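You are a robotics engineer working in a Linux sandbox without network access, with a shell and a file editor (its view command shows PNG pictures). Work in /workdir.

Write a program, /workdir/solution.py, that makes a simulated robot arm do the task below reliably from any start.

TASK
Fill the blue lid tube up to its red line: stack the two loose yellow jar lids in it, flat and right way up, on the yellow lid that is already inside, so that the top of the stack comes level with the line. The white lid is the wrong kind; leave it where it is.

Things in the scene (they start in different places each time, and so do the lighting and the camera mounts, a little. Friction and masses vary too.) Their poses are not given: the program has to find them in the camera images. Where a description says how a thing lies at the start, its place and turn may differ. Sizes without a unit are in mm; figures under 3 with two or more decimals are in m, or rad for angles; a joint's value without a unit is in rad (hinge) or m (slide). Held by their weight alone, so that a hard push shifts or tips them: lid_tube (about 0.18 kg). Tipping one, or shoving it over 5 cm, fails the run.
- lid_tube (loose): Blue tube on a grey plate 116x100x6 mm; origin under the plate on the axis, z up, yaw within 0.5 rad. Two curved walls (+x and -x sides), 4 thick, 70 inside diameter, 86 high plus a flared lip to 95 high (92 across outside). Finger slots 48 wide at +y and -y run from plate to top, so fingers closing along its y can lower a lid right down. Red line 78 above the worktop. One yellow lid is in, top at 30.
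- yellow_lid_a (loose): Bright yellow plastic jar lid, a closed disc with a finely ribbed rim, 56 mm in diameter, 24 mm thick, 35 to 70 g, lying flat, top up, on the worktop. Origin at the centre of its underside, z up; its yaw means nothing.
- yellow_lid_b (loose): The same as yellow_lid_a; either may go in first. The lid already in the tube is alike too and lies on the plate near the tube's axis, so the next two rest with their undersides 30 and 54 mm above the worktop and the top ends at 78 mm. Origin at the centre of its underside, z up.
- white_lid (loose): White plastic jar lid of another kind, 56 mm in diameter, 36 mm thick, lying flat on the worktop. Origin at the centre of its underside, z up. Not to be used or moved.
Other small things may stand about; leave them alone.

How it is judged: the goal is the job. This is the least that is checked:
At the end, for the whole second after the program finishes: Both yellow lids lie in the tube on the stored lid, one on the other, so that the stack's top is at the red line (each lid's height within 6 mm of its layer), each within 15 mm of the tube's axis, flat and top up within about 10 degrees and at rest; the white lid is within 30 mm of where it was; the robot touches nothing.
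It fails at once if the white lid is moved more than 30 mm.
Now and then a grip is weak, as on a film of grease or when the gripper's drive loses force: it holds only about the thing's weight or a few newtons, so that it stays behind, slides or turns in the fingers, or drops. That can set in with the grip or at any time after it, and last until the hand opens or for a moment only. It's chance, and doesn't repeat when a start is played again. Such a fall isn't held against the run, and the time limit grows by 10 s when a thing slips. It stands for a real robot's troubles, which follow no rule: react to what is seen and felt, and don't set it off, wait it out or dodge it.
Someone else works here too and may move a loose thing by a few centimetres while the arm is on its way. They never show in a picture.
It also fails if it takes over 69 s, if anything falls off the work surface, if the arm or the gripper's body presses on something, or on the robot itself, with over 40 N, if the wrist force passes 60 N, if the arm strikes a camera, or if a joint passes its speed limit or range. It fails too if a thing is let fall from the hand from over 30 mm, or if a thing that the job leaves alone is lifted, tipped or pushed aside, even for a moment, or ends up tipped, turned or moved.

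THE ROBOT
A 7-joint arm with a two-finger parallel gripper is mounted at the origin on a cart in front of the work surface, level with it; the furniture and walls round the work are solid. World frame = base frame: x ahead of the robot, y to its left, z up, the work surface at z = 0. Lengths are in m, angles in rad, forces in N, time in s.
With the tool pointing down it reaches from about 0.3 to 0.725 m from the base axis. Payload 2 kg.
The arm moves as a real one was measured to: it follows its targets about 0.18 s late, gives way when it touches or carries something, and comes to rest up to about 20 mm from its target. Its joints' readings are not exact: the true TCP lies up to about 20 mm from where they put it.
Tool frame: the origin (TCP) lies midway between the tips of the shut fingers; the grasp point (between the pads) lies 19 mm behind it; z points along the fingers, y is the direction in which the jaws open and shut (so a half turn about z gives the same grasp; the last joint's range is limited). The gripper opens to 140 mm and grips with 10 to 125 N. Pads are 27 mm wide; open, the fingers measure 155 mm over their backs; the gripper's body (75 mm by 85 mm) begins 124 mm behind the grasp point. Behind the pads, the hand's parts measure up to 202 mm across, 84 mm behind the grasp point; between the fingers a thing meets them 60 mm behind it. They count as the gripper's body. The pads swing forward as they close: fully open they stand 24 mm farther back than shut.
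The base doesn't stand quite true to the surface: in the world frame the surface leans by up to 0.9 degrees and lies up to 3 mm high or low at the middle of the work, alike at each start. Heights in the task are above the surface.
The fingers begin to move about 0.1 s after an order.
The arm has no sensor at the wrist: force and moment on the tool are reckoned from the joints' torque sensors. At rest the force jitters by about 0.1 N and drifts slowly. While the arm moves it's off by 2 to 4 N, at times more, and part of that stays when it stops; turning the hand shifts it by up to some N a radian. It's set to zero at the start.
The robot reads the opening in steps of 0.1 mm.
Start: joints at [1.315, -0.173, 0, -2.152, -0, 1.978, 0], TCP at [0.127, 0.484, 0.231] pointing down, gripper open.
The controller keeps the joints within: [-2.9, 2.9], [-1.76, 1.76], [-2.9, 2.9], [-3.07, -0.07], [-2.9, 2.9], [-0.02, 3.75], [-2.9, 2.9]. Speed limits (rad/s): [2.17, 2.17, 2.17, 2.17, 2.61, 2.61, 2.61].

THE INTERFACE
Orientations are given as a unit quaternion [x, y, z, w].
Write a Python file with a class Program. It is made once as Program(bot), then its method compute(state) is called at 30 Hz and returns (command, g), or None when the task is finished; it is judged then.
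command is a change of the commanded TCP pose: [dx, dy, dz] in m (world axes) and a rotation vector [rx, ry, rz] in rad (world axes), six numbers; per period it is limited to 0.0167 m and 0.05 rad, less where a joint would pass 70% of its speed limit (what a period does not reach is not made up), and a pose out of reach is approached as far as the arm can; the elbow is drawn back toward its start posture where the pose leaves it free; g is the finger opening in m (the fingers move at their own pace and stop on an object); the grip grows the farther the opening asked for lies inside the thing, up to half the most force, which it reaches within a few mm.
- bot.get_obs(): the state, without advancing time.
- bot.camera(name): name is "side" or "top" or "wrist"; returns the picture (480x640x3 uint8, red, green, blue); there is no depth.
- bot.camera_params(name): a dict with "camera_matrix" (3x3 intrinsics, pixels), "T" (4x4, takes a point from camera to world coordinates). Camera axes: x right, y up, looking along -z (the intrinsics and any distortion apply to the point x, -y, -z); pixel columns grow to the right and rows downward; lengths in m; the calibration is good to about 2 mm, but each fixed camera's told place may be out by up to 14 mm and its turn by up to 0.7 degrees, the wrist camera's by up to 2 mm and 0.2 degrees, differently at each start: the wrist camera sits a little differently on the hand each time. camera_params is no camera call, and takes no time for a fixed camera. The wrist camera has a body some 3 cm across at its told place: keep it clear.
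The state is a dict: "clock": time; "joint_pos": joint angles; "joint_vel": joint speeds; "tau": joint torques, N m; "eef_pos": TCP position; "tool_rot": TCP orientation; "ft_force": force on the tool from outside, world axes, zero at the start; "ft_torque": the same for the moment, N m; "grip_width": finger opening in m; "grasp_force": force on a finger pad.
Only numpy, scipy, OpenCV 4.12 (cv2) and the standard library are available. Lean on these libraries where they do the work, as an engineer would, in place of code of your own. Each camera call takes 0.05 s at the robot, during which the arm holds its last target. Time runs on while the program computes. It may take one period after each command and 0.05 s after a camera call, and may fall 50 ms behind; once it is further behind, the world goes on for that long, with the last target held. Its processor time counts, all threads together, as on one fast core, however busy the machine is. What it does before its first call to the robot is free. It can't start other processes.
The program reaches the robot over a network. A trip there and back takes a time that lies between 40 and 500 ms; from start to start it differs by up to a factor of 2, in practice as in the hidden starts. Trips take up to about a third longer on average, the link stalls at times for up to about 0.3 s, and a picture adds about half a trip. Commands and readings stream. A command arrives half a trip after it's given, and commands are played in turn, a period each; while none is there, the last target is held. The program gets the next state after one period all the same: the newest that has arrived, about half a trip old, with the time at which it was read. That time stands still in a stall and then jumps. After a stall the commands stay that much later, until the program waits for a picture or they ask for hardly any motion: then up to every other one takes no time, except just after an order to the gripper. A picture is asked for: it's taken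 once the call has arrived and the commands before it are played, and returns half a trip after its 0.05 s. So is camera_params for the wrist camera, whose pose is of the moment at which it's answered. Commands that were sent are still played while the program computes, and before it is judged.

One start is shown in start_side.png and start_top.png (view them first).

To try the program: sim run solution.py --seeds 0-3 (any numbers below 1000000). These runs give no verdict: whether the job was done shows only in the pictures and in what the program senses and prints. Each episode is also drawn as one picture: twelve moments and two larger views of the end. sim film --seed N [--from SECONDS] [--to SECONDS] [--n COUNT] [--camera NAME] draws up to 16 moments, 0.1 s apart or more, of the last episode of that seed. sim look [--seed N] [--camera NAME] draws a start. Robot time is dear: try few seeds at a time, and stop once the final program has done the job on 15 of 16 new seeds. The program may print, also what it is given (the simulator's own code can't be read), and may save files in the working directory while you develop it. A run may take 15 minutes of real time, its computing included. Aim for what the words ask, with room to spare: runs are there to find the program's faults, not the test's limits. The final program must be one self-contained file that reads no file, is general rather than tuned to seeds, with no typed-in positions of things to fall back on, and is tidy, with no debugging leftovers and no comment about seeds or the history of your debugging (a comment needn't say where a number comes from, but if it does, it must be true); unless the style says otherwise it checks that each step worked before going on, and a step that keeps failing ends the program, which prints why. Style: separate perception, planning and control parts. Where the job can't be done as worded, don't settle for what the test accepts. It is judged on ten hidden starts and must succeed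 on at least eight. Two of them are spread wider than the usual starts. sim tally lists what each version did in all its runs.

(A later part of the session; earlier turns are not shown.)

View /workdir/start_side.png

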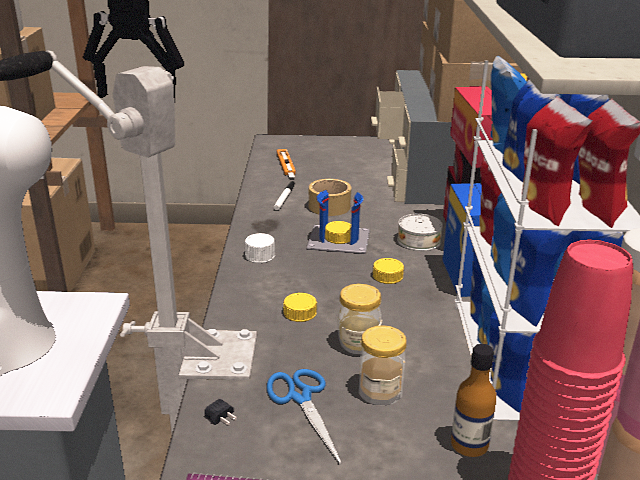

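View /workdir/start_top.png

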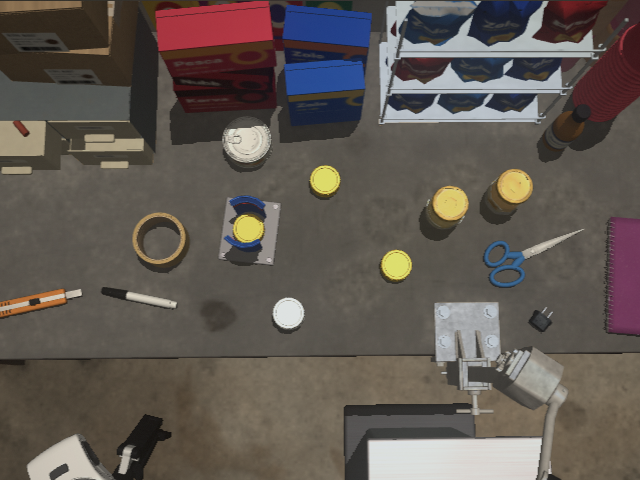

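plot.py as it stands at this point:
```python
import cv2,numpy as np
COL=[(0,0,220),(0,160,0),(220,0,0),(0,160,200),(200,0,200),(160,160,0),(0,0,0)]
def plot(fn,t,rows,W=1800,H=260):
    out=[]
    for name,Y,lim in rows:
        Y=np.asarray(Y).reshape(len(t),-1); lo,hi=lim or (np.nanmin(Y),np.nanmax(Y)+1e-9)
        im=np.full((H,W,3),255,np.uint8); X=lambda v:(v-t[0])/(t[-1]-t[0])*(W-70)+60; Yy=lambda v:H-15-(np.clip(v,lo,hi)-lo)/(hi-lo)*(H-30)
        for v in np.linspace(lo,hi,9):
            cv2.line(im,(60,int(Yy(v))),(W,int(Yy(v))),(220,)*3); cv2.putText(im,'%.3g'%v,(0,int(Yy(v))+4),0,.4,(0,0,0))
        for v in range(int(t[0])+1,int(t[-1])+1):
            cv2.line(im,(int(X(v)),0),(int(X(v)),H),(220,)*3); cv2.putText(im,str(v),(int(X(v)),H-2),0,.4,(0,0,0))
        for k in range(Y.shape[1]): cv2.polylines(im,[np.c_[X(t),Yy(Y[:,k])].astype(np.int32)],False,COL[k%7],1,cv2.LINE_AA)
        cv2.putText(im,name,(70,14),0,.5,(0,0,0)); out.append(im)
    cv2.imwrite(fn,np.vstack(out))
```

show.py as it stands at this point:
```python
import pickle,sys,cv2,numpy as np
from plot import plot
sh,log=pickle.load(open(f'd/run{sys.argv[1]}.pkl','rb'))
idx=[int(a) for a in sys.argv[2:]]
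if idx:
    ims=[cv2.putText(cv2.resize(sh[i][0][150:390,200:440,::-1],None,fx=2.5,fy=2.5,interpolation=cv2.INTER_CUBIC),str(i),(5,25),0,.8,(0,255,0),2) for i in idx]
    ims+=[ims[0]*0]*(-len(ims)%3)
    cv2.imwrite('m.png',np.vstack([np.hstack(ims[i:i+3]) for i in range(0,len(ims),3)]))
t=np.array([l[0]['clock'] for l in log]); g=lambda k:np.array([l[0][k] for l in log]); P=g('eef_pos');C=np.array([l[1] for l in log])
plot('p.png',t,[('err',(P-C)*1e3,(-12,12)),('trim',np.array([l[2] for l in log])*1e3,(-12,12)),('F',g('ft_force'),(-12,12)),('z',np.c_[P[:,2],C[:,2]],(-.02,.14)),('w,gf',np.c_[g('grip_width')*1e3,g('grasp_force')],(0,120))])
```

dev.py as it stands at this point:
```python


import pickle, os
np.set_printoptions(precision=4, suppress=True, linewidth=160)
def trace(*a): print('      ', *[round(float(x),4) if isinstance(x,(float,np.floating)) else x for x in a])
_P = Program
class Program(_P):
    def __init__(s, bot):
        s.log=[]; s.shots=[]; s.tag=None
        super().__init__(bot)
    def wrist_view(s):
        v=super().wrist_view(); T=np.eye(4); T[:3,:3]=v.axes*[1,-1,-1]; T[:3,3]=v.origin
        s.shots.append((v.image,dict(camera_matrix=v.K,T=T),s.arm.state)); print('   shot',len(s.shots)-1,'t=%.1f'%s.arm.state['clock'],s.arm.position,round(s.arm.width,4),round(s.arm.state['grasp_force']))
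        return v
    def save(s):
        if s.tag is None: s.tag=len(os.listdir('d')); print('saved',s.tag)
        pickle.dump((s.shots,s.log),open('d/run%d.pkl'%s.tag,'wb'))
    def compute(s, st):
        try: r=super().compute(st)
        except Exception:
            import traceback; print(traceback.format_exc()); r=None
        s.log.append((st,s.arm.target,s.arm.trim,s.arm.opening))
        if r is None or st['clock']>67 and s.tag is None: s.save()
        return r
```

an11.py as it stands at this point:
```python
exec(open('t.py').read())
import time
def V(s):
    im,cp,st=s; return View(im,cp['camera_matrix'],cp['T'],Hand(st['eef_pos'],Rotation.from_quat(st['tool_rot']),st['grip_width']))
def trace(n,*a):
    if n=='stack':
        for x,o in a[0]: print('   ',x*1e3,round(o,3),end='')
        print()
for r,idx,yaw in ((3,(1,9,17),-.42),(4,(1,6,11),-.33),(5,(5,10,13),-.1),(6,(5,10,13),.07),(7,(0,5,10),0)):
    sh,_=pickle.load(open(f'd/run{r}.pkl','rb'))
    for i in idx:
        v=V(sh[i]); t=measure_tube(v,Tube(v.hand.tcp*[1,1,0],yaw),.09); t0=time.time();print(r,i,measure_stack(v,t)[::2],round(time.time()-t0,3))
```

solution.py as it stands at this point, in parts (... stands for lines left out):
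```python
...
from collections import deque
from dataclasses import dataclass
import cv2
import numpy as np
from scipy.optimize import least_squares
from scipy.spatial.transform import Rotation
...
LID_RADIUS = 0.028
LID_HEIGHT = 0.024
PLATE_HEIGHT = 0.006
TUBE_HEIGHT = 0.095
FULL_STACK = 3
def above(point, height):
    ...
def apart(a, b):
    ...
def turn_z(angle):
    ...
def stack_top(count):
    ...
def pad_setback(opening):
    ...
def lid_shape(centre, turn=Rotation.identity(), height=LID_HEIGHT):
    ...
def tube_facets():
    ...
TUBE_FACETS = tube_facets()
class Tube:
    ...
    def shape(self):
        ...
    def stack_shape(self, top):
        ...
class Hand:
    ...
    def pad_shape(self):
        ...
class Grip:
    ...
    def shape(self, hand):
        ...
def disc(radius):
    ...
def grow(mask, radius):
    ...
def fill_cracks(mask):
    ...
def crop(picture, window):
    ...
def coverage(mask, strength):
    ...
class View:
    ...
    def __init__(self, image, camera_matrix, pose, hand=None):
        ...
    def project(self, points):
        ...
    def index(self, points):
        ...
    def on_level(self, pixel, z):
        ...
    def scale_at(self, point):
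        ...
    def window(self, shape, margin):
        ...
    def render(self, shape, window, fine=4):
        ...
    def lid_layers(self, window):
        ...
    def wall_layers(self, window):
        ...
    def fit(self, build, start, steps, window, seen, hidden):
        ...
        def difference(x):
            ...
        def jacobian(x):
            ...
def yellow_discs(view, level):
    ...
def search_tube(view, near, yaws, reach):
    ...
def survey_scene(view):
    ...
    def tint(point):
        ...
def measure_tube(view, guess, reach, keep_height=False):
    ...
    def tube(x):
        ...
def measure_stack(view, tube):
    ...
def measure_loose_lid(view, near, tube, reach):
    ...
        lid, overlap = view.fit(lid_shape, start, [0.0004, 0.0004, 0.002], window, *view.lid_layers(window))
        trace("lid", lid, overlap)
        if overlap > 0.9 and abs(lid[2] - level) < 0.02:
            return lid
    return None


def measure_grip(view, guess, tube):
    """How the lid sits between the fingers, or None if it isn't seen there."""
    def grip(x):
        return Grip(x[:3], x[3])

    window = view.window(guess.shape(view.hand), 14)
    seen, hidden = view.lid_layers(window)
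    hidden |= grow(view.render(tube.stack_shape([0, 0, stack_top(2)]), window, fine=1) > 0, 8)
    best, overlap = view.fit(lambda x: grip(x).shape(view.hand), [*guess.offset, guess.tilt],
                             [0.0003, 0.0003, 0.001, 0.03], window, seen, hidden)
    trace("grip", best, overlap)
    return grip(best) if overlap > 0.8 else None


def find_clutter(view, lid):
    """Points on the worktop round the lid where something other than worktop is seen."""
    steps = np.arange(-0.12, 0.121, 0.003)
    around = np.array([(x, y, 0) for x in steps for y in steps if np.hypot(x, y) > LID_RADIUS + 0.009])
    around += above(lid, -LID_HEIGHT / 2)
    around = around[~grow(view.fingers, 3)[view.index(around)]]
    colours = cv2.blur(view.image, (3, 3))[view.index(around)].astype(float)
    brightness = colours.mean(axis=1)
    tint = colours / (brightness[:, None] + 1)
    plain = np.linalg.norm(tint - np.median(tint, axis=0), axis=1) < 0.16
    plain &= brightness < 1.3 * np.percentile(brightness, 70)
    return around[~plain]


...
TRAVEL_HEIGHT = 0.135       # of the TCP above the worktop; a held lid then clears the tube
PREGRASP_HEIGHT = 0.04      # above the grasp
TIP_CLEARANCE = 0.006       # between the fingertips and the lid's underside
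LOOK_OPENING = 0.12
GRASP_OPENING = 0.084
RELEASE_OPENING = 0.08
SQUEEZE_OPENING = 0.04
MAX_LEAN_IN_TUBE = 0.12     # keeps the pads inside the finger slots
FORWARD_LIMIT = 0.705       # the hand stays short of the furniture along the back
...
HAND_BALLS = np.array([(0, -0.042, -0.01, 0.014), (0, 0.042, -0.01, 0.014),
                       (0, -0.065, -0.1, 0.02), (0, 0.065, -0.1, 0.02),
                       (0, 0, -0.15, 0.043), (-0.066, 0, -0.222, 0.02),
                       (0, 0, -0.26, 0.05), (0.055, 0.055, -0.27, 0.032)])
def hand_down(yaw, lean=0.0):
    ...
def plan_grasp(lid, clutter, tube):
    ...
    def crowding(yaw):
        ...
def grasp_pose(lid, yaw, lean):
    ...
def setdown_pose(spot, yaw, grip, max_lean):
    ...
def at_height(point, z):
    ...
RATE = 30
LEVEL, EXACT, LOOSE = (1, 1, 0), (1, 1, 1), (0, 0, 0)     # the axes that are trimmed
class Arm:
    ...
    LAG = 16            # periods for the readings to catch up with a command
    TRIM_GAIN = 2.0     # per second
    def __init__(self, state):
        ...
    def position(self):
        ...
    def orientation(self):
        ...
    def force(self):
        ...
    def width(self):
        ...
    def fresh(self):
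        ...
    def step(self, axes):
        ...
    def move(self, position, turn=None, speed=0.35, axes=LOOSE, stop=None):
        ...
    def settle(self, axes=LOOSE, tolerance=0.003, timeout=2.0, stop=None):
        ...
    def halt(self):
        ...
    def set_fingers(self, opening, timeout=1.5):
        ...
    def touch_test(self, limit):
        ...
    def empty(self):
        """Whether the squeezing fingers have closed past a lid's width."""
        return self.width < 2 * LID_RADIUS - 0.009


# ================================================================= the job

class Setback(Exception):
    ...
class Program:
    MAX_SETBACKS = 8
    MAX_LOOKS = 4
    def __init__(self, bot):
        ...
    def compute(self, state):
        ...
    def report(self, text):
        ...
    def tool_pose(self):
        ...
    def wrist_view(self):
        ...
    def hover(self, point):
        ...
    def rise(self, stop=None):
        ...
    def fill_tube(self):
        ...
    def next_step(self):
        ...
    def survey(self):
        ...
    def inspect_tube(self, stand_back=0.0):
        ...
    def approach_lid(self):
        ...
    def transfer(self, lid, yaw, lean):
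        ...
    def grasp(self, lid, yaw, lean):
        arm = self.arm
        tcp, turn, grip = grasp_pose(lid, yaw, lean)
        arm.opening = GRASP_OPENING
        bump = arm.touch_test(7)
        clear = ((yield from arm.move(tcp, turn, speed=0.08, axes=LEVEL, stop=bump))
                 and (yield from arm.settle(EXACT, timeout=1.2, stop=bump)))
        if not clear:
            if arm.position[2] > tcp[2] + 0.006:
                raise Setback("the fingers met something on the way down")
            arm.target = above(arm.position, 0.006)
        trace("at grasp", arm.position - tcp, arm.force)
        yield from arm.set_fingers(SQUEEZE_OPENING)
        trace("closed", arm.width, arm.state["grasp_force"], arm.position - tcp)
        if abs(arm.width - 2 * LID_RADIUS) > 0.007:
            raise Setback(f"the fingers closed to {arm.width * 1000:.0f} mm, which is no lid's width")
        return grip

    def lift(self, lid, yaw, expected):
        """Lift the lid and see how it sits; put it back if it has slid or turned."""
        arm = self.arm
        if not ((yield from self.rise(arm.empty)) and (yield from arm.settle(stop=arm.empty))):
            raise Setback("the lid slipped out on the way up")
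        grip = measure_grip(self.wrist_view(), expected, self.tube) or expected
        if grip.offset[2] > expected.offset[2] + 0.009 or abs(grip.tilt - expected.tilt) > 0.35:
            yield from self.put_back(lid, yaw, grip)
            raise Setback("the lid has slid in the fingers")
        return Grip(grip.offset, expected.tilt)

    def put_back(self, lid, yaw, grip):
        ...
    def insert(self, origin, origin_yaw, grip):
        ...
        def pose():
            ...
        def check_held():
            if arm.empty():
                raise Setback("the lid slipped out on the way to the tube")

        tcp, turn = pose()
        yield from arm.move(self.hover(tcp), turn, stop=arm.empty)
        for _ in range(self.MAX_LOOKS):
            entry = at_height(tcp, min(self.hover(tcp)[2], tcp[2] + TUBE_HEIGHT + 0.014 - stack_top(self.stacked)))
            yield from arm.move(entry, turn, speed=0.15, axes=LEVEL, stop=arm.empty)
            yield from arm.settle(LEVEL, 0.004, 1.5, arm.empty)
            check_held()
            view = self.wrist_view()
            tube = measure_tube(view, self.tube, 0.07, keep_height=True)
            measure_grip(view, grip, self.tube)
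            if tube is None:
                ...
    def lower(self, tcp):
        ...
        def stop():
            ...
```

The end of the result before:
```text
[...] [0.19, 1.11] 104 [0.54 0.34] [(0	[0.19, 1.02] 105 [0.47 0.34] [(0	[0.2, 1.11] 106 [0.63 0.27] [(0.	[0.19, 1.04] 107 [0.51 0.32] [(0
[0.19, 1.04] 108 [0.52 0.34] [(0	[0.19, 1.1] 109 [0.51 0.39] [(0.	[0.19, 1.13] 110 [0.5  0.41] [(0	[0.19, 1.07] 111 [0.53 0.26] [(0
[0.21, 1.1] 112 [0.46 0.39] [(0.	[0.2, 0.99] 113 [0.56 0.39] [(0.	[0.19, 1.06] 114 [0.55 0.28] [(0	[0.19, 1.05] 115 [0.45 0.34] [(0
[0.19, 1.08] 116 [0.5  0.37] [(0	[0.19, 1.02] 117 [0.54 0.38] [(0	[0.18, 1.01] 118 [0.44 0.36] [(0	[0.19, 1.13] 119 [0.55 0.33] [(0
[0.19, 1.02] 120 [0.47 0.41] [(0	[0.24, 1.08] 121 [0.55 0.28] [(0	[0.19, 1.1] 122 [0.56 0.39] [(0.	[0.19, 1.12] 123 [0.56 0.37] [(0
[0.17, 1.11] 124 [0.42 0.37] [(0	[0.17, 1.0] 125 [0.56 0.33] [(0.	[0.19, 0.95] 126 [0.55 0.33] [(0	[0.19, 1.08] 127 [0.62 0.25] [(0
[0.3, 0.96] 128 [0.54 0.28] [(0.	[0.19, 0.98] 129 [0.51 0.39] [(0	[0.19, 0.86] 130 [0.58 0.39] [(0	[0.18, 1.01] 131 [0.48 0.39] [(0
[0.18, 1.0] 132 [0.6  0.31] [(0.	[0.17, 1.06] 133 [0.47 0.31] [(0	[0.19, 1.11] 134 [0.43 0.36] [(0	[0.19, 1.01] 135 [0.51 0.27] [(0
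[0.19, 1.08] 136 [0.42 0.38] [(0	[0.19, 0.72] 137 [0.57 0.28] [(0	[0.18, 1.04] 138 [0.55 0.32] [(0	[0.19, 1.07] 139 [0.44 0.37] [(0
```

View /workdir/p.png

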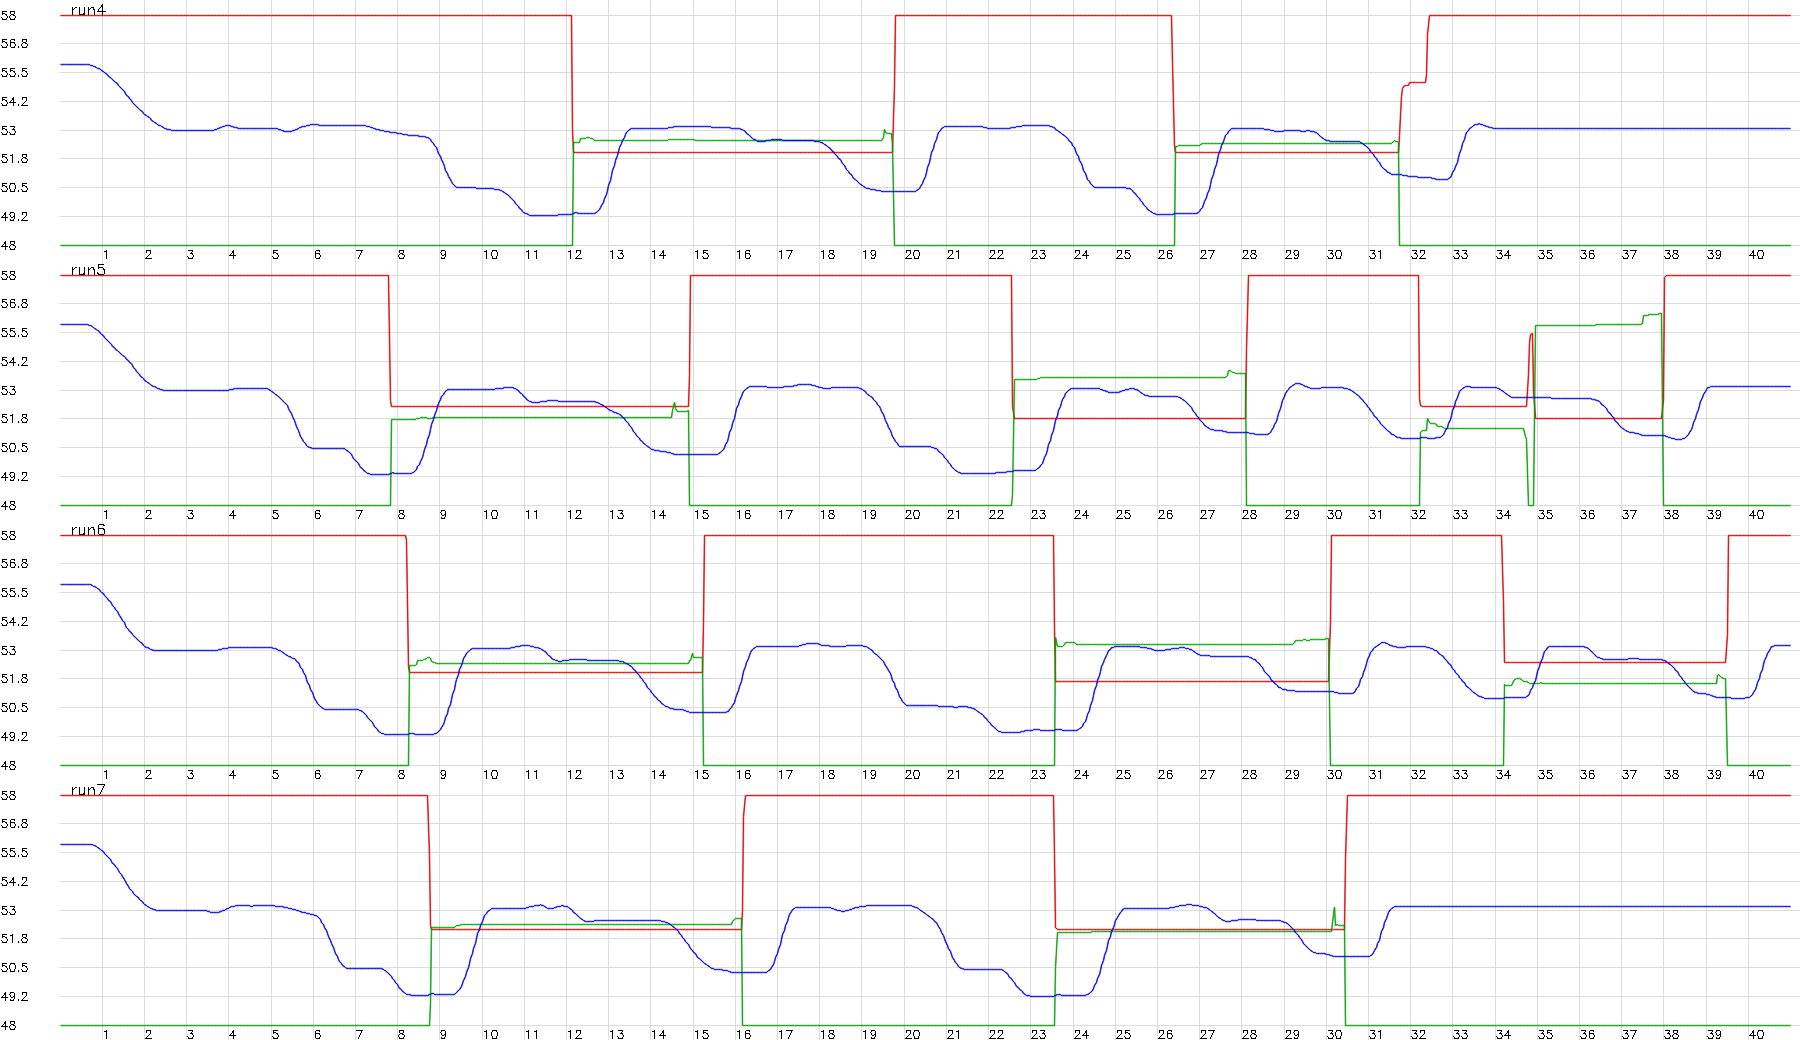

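```bash
cd /workdir; python3 - <<'E'
s=open('work.py').read()
s=s.replace("for count in (1, 2, 3)]","for count in (2, 3)]").replace('trace("stack", fits)','trace("stack", best, overlap)')
a=s.index("def measure_grip"); b=s.index("def find_clutter")
s=s[:a]+'''def measure_grip(view, guess, tube):
    """How the lid sits between the fingers; it is taken to have turned only if nothing else fits."""
    def grip(x):
        return Grip(x[:3], x[3] if len(x) > 3 else guess.tilt)

    window = view.window(guess.shape(view.hand), 14)
    seen, hidden = view.lid_layers(window)
    hidden |= grow(view.render(tube.stack_shape([0, 0, stack_top(2)]), window, fine=1) > 0, 8)
    for free in (3, 4):
        best, overlap = view.fit(lambda x: grip(x).shape(view.hand), [*guess.offset, guess.tilt][:free],
                                 [0.0003, 0.0003, 0.001, 0.03][:free], window, seen, hidden)
        trace("grip", best, overlap)
        if overlap > 0.95:
            return grip(best)
    return guess


'''+s[b:]
s=s.replace("measure_grip(self.wrist_view(), expected, self.tube) or expected","measure_grip(self.wrist_view(), expected, self.tube)").replace("        return Grip(grip.offset, expected.tilt)\n","        return grip\n")
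s=s.replace("            measure_grip(view, grip, self.tube)\n","            grip = measure_grip(view, grip, self.tube)\n")
s=s.replace('''which is no lid's width")
''','''which is no lid's width")
        if arm.weak():
            raise Setback("the grip is weak")
''')
s=s.replace('''        return self.width < 2 * LID_RADIUS - 0.009
''','''        return self.width < 2 * LID_RADIUS - 0.009

    def weak(self):
        """Whether the squeezing fingers press far less than they should."""
        return self.state["grasp_force"] < 20
''')
open('work.py','w').write(s)
d=open('dev.py').read()
d=d.replace("        s.log.append(","""        w=s.arm.opening==SQUEEZE_OPENING and st['grip_width']<.058 and st['grasp_force']<40
        if w!=getattr(s,'w',False): print('   WEAK' if w else '   firm','t=%.2f'%st['clock'],st['eef_pos'],round(st['grip_width'],4),round(st['grasp_force'],1))
        s.w=w
        s.log.append(""")
open('dev.py','w').write(d)
E
cat work.py dev.py > t.py; sim run t.py --seeds 200-207 > o1.txt; grep -E "^seed|peaks|WEAK|firm| s  |placed|saved|Error" o1.txt | grep -v drawn | cut -c1-220
```

```text
seed 200: ran (34.5 s, 0.28 s of it while the program computed)
  peaks (forces smoothed over 0.04 s; joint_speed as a share of its limit): {'wrist_N': 9.13, 'joint_speed': 0.43}
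      3.5 s  1 in the tube
           placed [-0.     -0.0005  0.0002] [-0.5511  0.1639  5.5413]
     19.3 s  2 in the tube
       WEAK t=24.54 [0.4913 0.1576 0.0061] 0.0575 0.0
       firm t=24.57 [0.4919 0.1578 0.007 ] 0.0524 63.8
           placed [0.0005 0.0001 0.    ] [-0.1618  0.0999  1.8024]
     33.0 s  3 in the tube
     33.0 s  done: the stack is at the red line
    saved 9
seed 201: ran (33.9 s, 0.31 s of it while the program computed)
  peaks (forces smoothed over 0.04 s; joint_speed as a share of its limit): {'wrist_N': 9.86, 'joint_speed': 0.42}
      3.1 s  1 in the tube
           placed [-0.0011 -0.0007  0.0008] [1.2684 1.1285 6.5146]
     19.3 s  2 in the tube
       WEAK t=24.73 [0.3747 0.3516 0.0086] 0.0545 23.1
           placed [ 0.      0.0004 -0.0015] [2.2567 0.8113 2.8537]
       firm t=30.80 [0.5361 0.2614 0.0609] 0.0548 19.1
     32.4 s  3 in the tube
     32.4 s  done: the stack is at the red line
    saved 10
seed 202: ran (32.39 s, 0.37 s of it while the program computed)
  peaks (forces smoothed over 0.04 s; joint_speed as a share of its limit): {'wrist_N': 9.41, 'joint_speed': 0.4}
      3.3 s  1 in the tube
       WEAK t=8.42 [0.3687 0.3299 0.0077] 0.0575 0.0
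       firm t=8.45 [0.3692 0.3304 0.0086] 0.0524 63.9
       WEAK t=8.72 [0.3694 0.3305 0.0087] 0.0551 14.2
           placed [-0.0001  0.0003 -0.0025] [ 0.3423 -0.2106  0.4783]
       firm t=15.41 [0.5708 0.2988 0.0359] 0.0555 8.5
     17.2 s  2 in the tube
       WEAK t=22.57 [0.4898 0.0865 0.0056] 0.0575 0.0
       firm t=22.61 [0.4903 0.0867 0.0064] 0.0524 63.8
           placed [ 0.0007  0.     -0.0012] [-0.8016  0.1737 11.3427]
     30.9 s  3 in the tube
     30.9 s  done: the stack is at the red line
    saved 8
seed 203: ran (34.88 s, 0.53 s of it while the program computed)
  peaks (forces smoothed over 0.04 s; joint_speed as a share of its limit): {'wrist_N': 8.45, 'joint_speed': 0.59}; upsets: ['yellow_lid_a was moved 23 mm at 5.7 s']
      4.7 s  1 in the tube
       WEAK t=11.18 [0.5449 0.0917 0.0092] 0.0555 4.7
       firm t=11.21 [0.5459 0.0918 0.0104] 0.0522 64.1
           placed [0.0013 0.0013 0.0071] [-2.7288  1.294   3.5171]
     20.4 s  2 in the tube
       WEAK t=25.99 [0.3989 0.419  0.0112] 0.0555 7.9
       firm t=26.02 [0.3996 0.4197 0.0125] 0.0523 63.7
           placed [0.0021 0.0016 0.0053] [-3.2172  2.3253  4.3045]
     33.5 s  3 in the tube
     33.5 s  done: the stack is at the red line
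    saved 11
seed 204: ran (30.53 s, 0.29 s of it while the program computed)
  peaks (forces smoothed over 0.04 s; joint_speed as a share of its limit): {'wrist_N': 9.55, 'joint_speed': 0.39}
      2.9 s  1 in the tube
           placed [-0.0003 -0.0005 -0.0021] [-1.0782 -0.0629  3.5641]
     16.5 s  2 in the tube
       WEAK t=21.99 [0.6025 0.2286 0.0072] 0.0542 29.0
           placed [ 0.0002 -0.0003 -0.0033] [ 0.4465 -1.8669  1.6227]
       firm t=27.46 [0.4509 0.368  0.0613] 0.0551 14.3
     29.1 s  3 in the tube
     29.1 s  done: the stack is at the red line
    saved 12
seed 205: ran (31.99 s, 0.44 s of it while the program computed)
  peaks (forces smoothed over 0.04 s; joint_speed as a share of its limit): {'wrist_N': 9.53, 'joint_speed': 0.35}; upsets: ['yellow_lid_a was moved 21 mm at 2.2 s']
      3.6 s  1 in the tube
           placed [-0.0003 -0.0006 -0.0037] [-5.4154 -0.8191  7.4162]
     17.3 s  2 in the tube
           placed [ 0.0011  0.0002 -0.0006] [-2.6745 -0.3499 13.205 ]
     30.6 s  3 in the tube
     30.6 s  done: the stack is at the red line
    saved 13
seed 206: ran (30.83 s, 0.42 s of it while the program computed)
  peaks (forces smoothed over 0.04 s; joint_speed as a share of its limit): {'wrist_N': 10.37, 'joint_speed': 0.34}; upsets: ['yellow_lid_a was moved 22 mm at 3.6 s']
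      2.7 s  1 in the tube
           placed [-0.0003 -0.0004  0.0031] [-1.2119 -0.0725  9.3306]
     16.1 s  2 in the tube
           placed [0.0015 0.0012 0.0015] [-2.4965  0.3317  8.8012]
     29.4 s  3 in the tube
     29.4 s  done: the stack is at the red line
    saved 14
seed 207: ran (34.36 s, 0.52 s of it while the program computed)
  peaks (forces smoothed over 0.04 s; joint_speed as a share of its limit): {'wrist_N': 9.66, 'joint_speed': 0.53}; upsets: ['yellow_lid_a was moved 16 mm at 1.7 s']
      3.9 s  1 in the tube
       WEAK t=10.28 [0.4735 0.264  0.0076] 0.0555 6.5
       firm t=10.31 [0.4744 0.2644 0.0088] 0.0524 63.6
           placed [-0.0004 -0.0002 -0.001 ] [-6.2732 -1.6206  8.1995]
     19.1 s  2 in the tube
       WEAK t=24.76 [0.5167 0.1654 0.0066] 0.0555 4.3
       firm t=24.79 [0.5176 0.1657 0.0077] 0.0524 63.6
           placed [ 0.0001 -0.0001 -0.0015] [-2.9018 -0.0254  3.4176]
     32.9 s  3 in the tube
     32.9 s  done: the stack is at the red line
    saved 15
```

```bash
cd /workdir; sed -n '/seed 203: ran/,/saved/p' o1.txt | cut -c1-150; python3 - <<'E'
import pickle,numpy as np
from plot import plot
rows=[]
for r in (11,13,15,14,8):
    sh,log=pickle.load(open(f'd/run{r}.pkl','rb'))
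    t=np.array([l[0]['clock'] for l in log]); T=np.arange(0,34,.033); F=np.array([l[0]['ft_force'] for l in log])
    rows.append((f'run{r}',np.c_[np.array([np.interp(T,t,F[:,k]) for k in range(3)]).T,np.interp(T,t,[l[0]['eef_pos'][2]*100-12 for l in log])],(-12,12)))
plot('p.png',T,rows)
E
```

View /workdir/p.png

```text
seed 203: ran (34.88 s, 0.53 s of it while the program computed)
  peaks (forces smoothed over 0.04 s; joint_speed as a share of its limit): {'wrist_N': 8.45, 'joint_speed': 0.59}; upsets: ['yellow_lid_a was moved 2
  printed:
           survey [0.18, 1.12]
       shot 0 t=3.0 [0.4605 0.36   0.1327] 0.1201 0
           tube [ 0.5031  0.3452 -0.2833  0.0041] 0.9685 6543.0898
       shot 1 t=4.7 [0.5023 0.3434 0.1358] 0.1201 0
           tube [ 0.5032  0.3441 -0.2784  0.0036] 0.9437 5058.9521
           stack [0.0008 0.0018 0.0318 0.001  0.0019] 0.9854
      4.7 s  1 in the tube
       shot 2 t=6.9 [0.5578 0.0773 0.135 ] 0.1201 0
           lid [0.5449 0.0883 0.016 ] 0.9817
           plan 0.4 0.0
       shot 3 t=9.7 [0.5426 0.0886 0.0449] 0.084 0
           lid [0.5436 0.0908 0.0208] 0.9557
           at grasp [ 0.0012  0.0011 -0.0019] [-2.2266 -0.7063 -2.3839]
       WEAK t=11.18 [0.5449 0.0917 0.0092] 0.0555 4.7
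       firm t=11.21 [0.5459 0.0918 0.0104] 0.0522 64.1
           closed 0.0522 64.076 [ 0.0029  0.0012 -0.    ]
       shot 4 t=12.9 [0.5472 0.0949 0.1334] 0.0522 64
           grip [-0.0029 -0.0002 -0.006 ] 0.8808
           grip [-0.0037 -0.0001 -0.0078  0.1215] 0.8866
       shot 5 t=15.8 [0.5059 0.345  0.1119] 0.0522 64
           tube [ 0.5027  0.3439 -0.2841] 0.9622 2195.9744
           grip [-0.0108  0.0021 -0.0355] 0.8053
           grip [-0.0046  0.0017 -0.0276  0.3888] 0.7482
           placed [0.0013 0.0013 0.0071] [-2.7288  1.294   3.5171]
       shot 6 t=20.4 [0.51   0.345  0.1364] 0.1201 0
           tube [ 0.5032  0.3439 -0.2798  0.004 ] 0.9501 4380.0791
           stack [0.0027 0.0012 0.0553 0.0011 0.0018] 0.9878
     20.4 s  2 in the tube
       shot 7 t=22.3 [0.4022 0.4144 0.1346] 0.1201 0
           lid [0.4016 0.4164 0.0199] 0.9837
           plan -0.7 0.0
       shot 8 t=24.5 [0.4011 0.4164 0.0466] 0.084 0
           lid [0.3992 0.4185 0.0228] 0.963
           at grasp [-0.0014  0.0014 -0.0019] [-1.1804  0.8816 -0.1863]
       WEAK t=25.99 [0.3989 0.419  0.0112] 0.0555 7.9
       firm t=26.02 [0.3996 0.4197 0.0125] 0.0523 63.7
           closed 0.0523 63.6154 [0.0008 0.0016 0.0002]
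       shot 9 t=27.7 [0.4041 0.4191 0.1338] 0.0523 64
           grip [-0.0017 -0.0003 -0.0109] 0.7829
           grip [-0.0027 -0.0001 -0.013   0.1704] 0.7893
       shot 10 t=30.3 [0.5047 0.3463 0.1125] 0.0523 64
           tube [ 0.5029  0.3441 -0.2832] 0.9194 1869.3645
           grip [-0.0096  0.0024 -0.0347] 0.7498
           grip [-0.0036  0.0018 -0.0259  0.4116] 0.7036
           placed [0.0021 0.0016 0.0053] [-3.2172  2.3253  4.3045]
       shot 11 t=33.5 [0.5106 0.3472 0.1372] 0.1201 0
           tube [ 0.5033  0.3439 -0.2813  0.004 ] 0.9579 3609.6167
           stack [0.0036 0.0014 0.0796 0.0012 0.0017] 0.988
     33.5 s  3 in the tube
     33.5 s  done: the stack is at the red line
    saved 11
```

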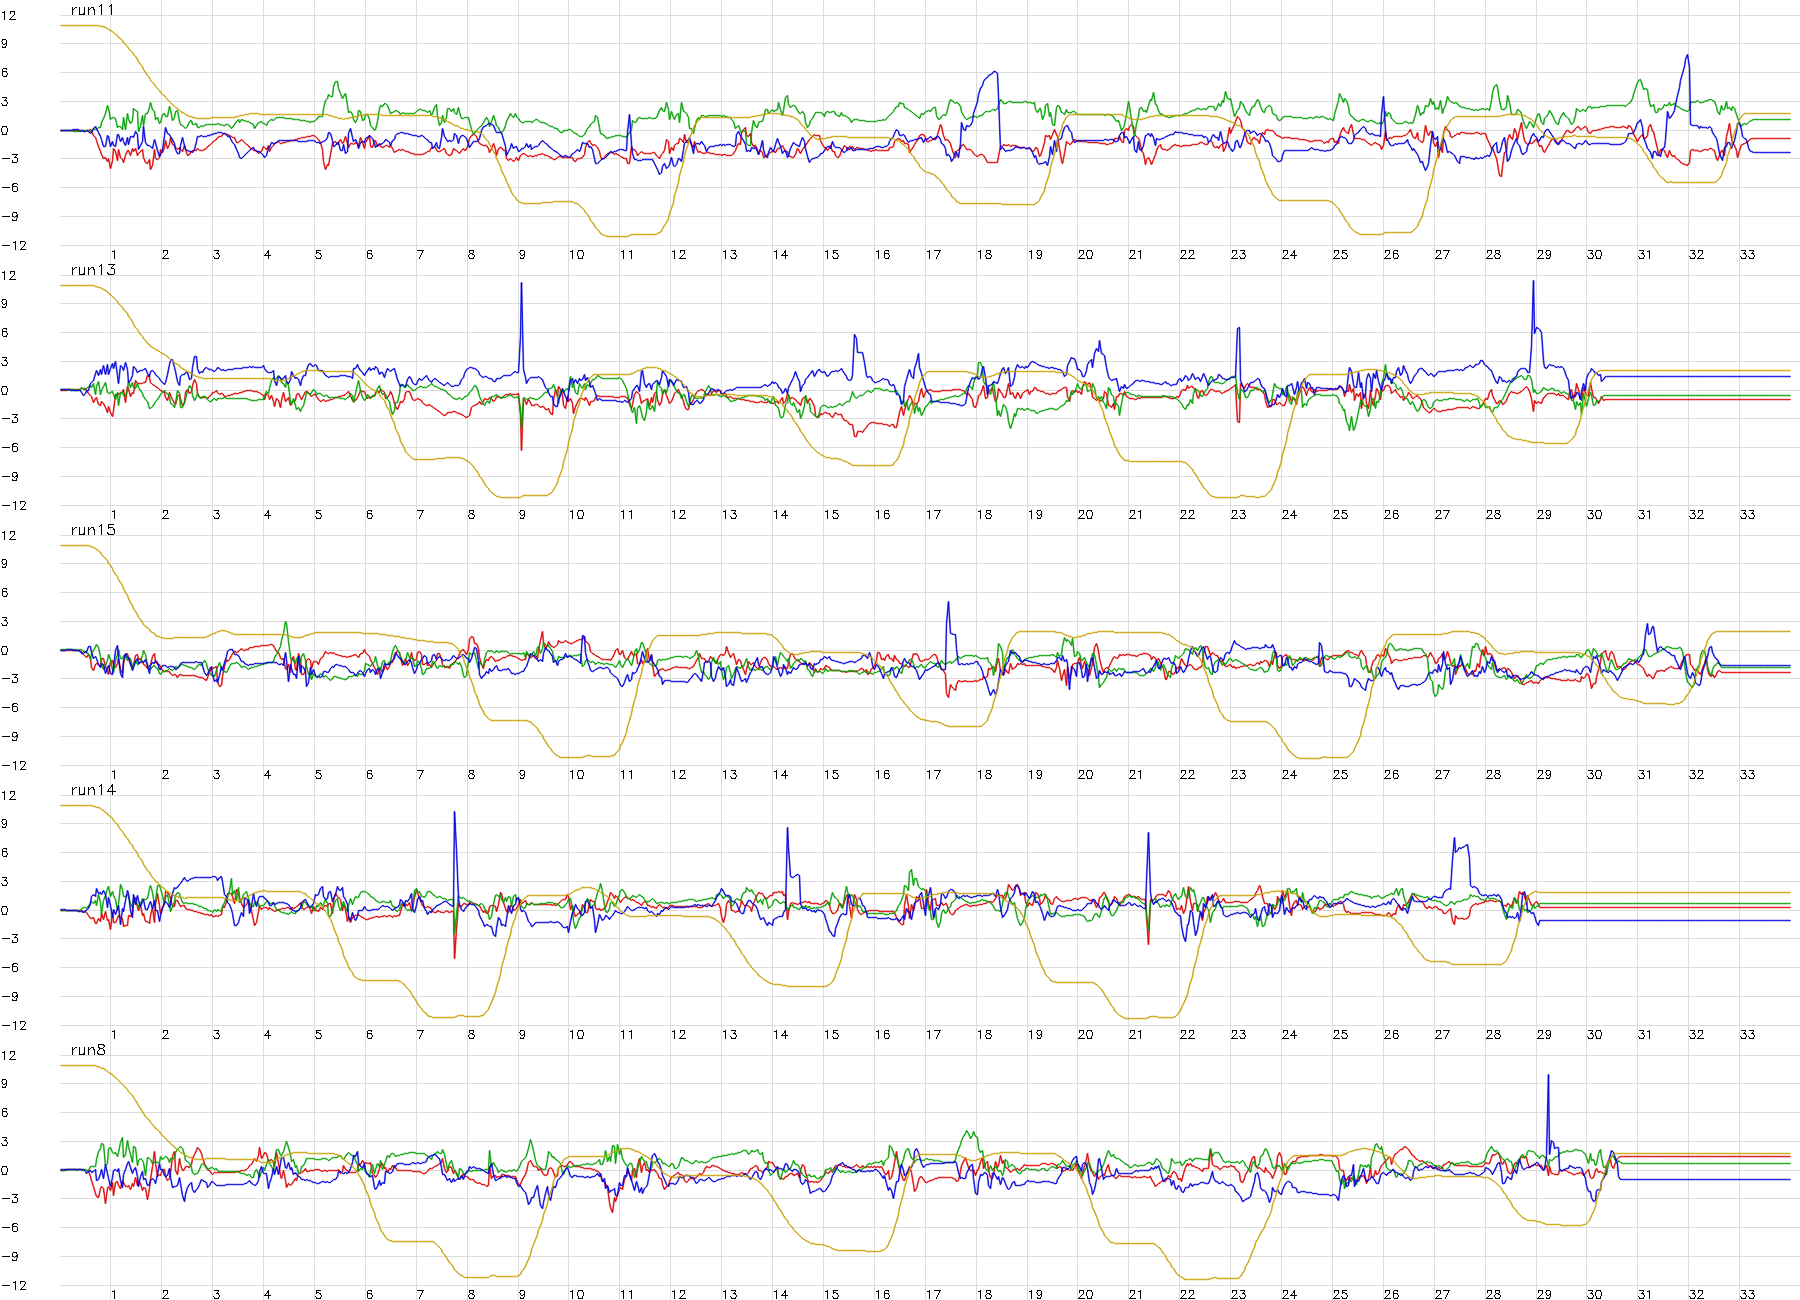

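```bash
cd /workdir; python3 show.py 11 3 4 5 8 9 10; python3 - <<'E'
import pickle,cv2,numpy as np
sh,_=pickle.load(open('d/run11.pkl','rb'))
h=cv2.cvtColor(sh[9][0],cv2.COLOR_RGB2HSV)
for x in range(240,400,4): print(x,sh[9][0][280,x],h[280,x],end=' | ')
E
```

View /workdir/m.png

```text
240 [61 54 44] [18 71 61] | 244 [61 53 42] [17 79 61] | 248 [64 55 42] [18 88 64] | 252 [66 55 40] [ 17 100  66] | 256 [69 57 41] [ 17 103  69] | 260 [68 57 34] [ 20 128  68] | 264 [73 58 34] [ 18 136  73] | 268 [76 61 34] [ 19 141  76] | 272 [77 60 30] [ 19 156  77] | 276 [101  80  37] [ 20 162 101] | 280 [213 172  65] [ 22 177 213] | 284 [246 219  82] [ 25 170 246] | 288 [255 251 109] [ 29 146 255] | 292 [255 251 108] [ 29 147 255] | 296 [255 251 108] [ 29 147 255] | 300 [255 251 108] [ 29 147 255] | 304 [255 251 108] [ 29 147 255] | 308 [255 252 109] [ 29 146 255] | 312 [255 252 110] [ 29 145 255] | 316 [255 252 108] [ 29 147 255] | 320 [255 252 109] [ 29 146 255] | 324 [255 252 109] [ 29 146 255] | 328 [255 252 110] [ 29 145 255] | 332 [255 252 109] [ 29 146 255] | 336 [255 252 109] [ 29 146 255] | 340 [255 252 109] [ 29 146 255] | 344 [255 252 109] [ 29 146 255] | 348 [255 252 109] [ 29 146 255] | 352 [255 252 110] [ 29 145 255] | 356 [255 252 108] [ 29 147 255] | 360 [255 252 109] [ 29 146 255] | 364 [255 252 109] [ 29 146 255] | 368 [255 250 106] [ 29 149 255] | 372 [255 251 108] [ 29 147 255] | 376 [143 115  47] [ 21 171 143] | 380 [85 66 31] [ 19 162  85] | 384 [82 64 33] [ 19 152  82] | 388 [78 63 33] [ 20 147  78] | 392 [76 61 36] [ 19 134  76] | 396 [70 57 34] [ 19 131  70] |
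```

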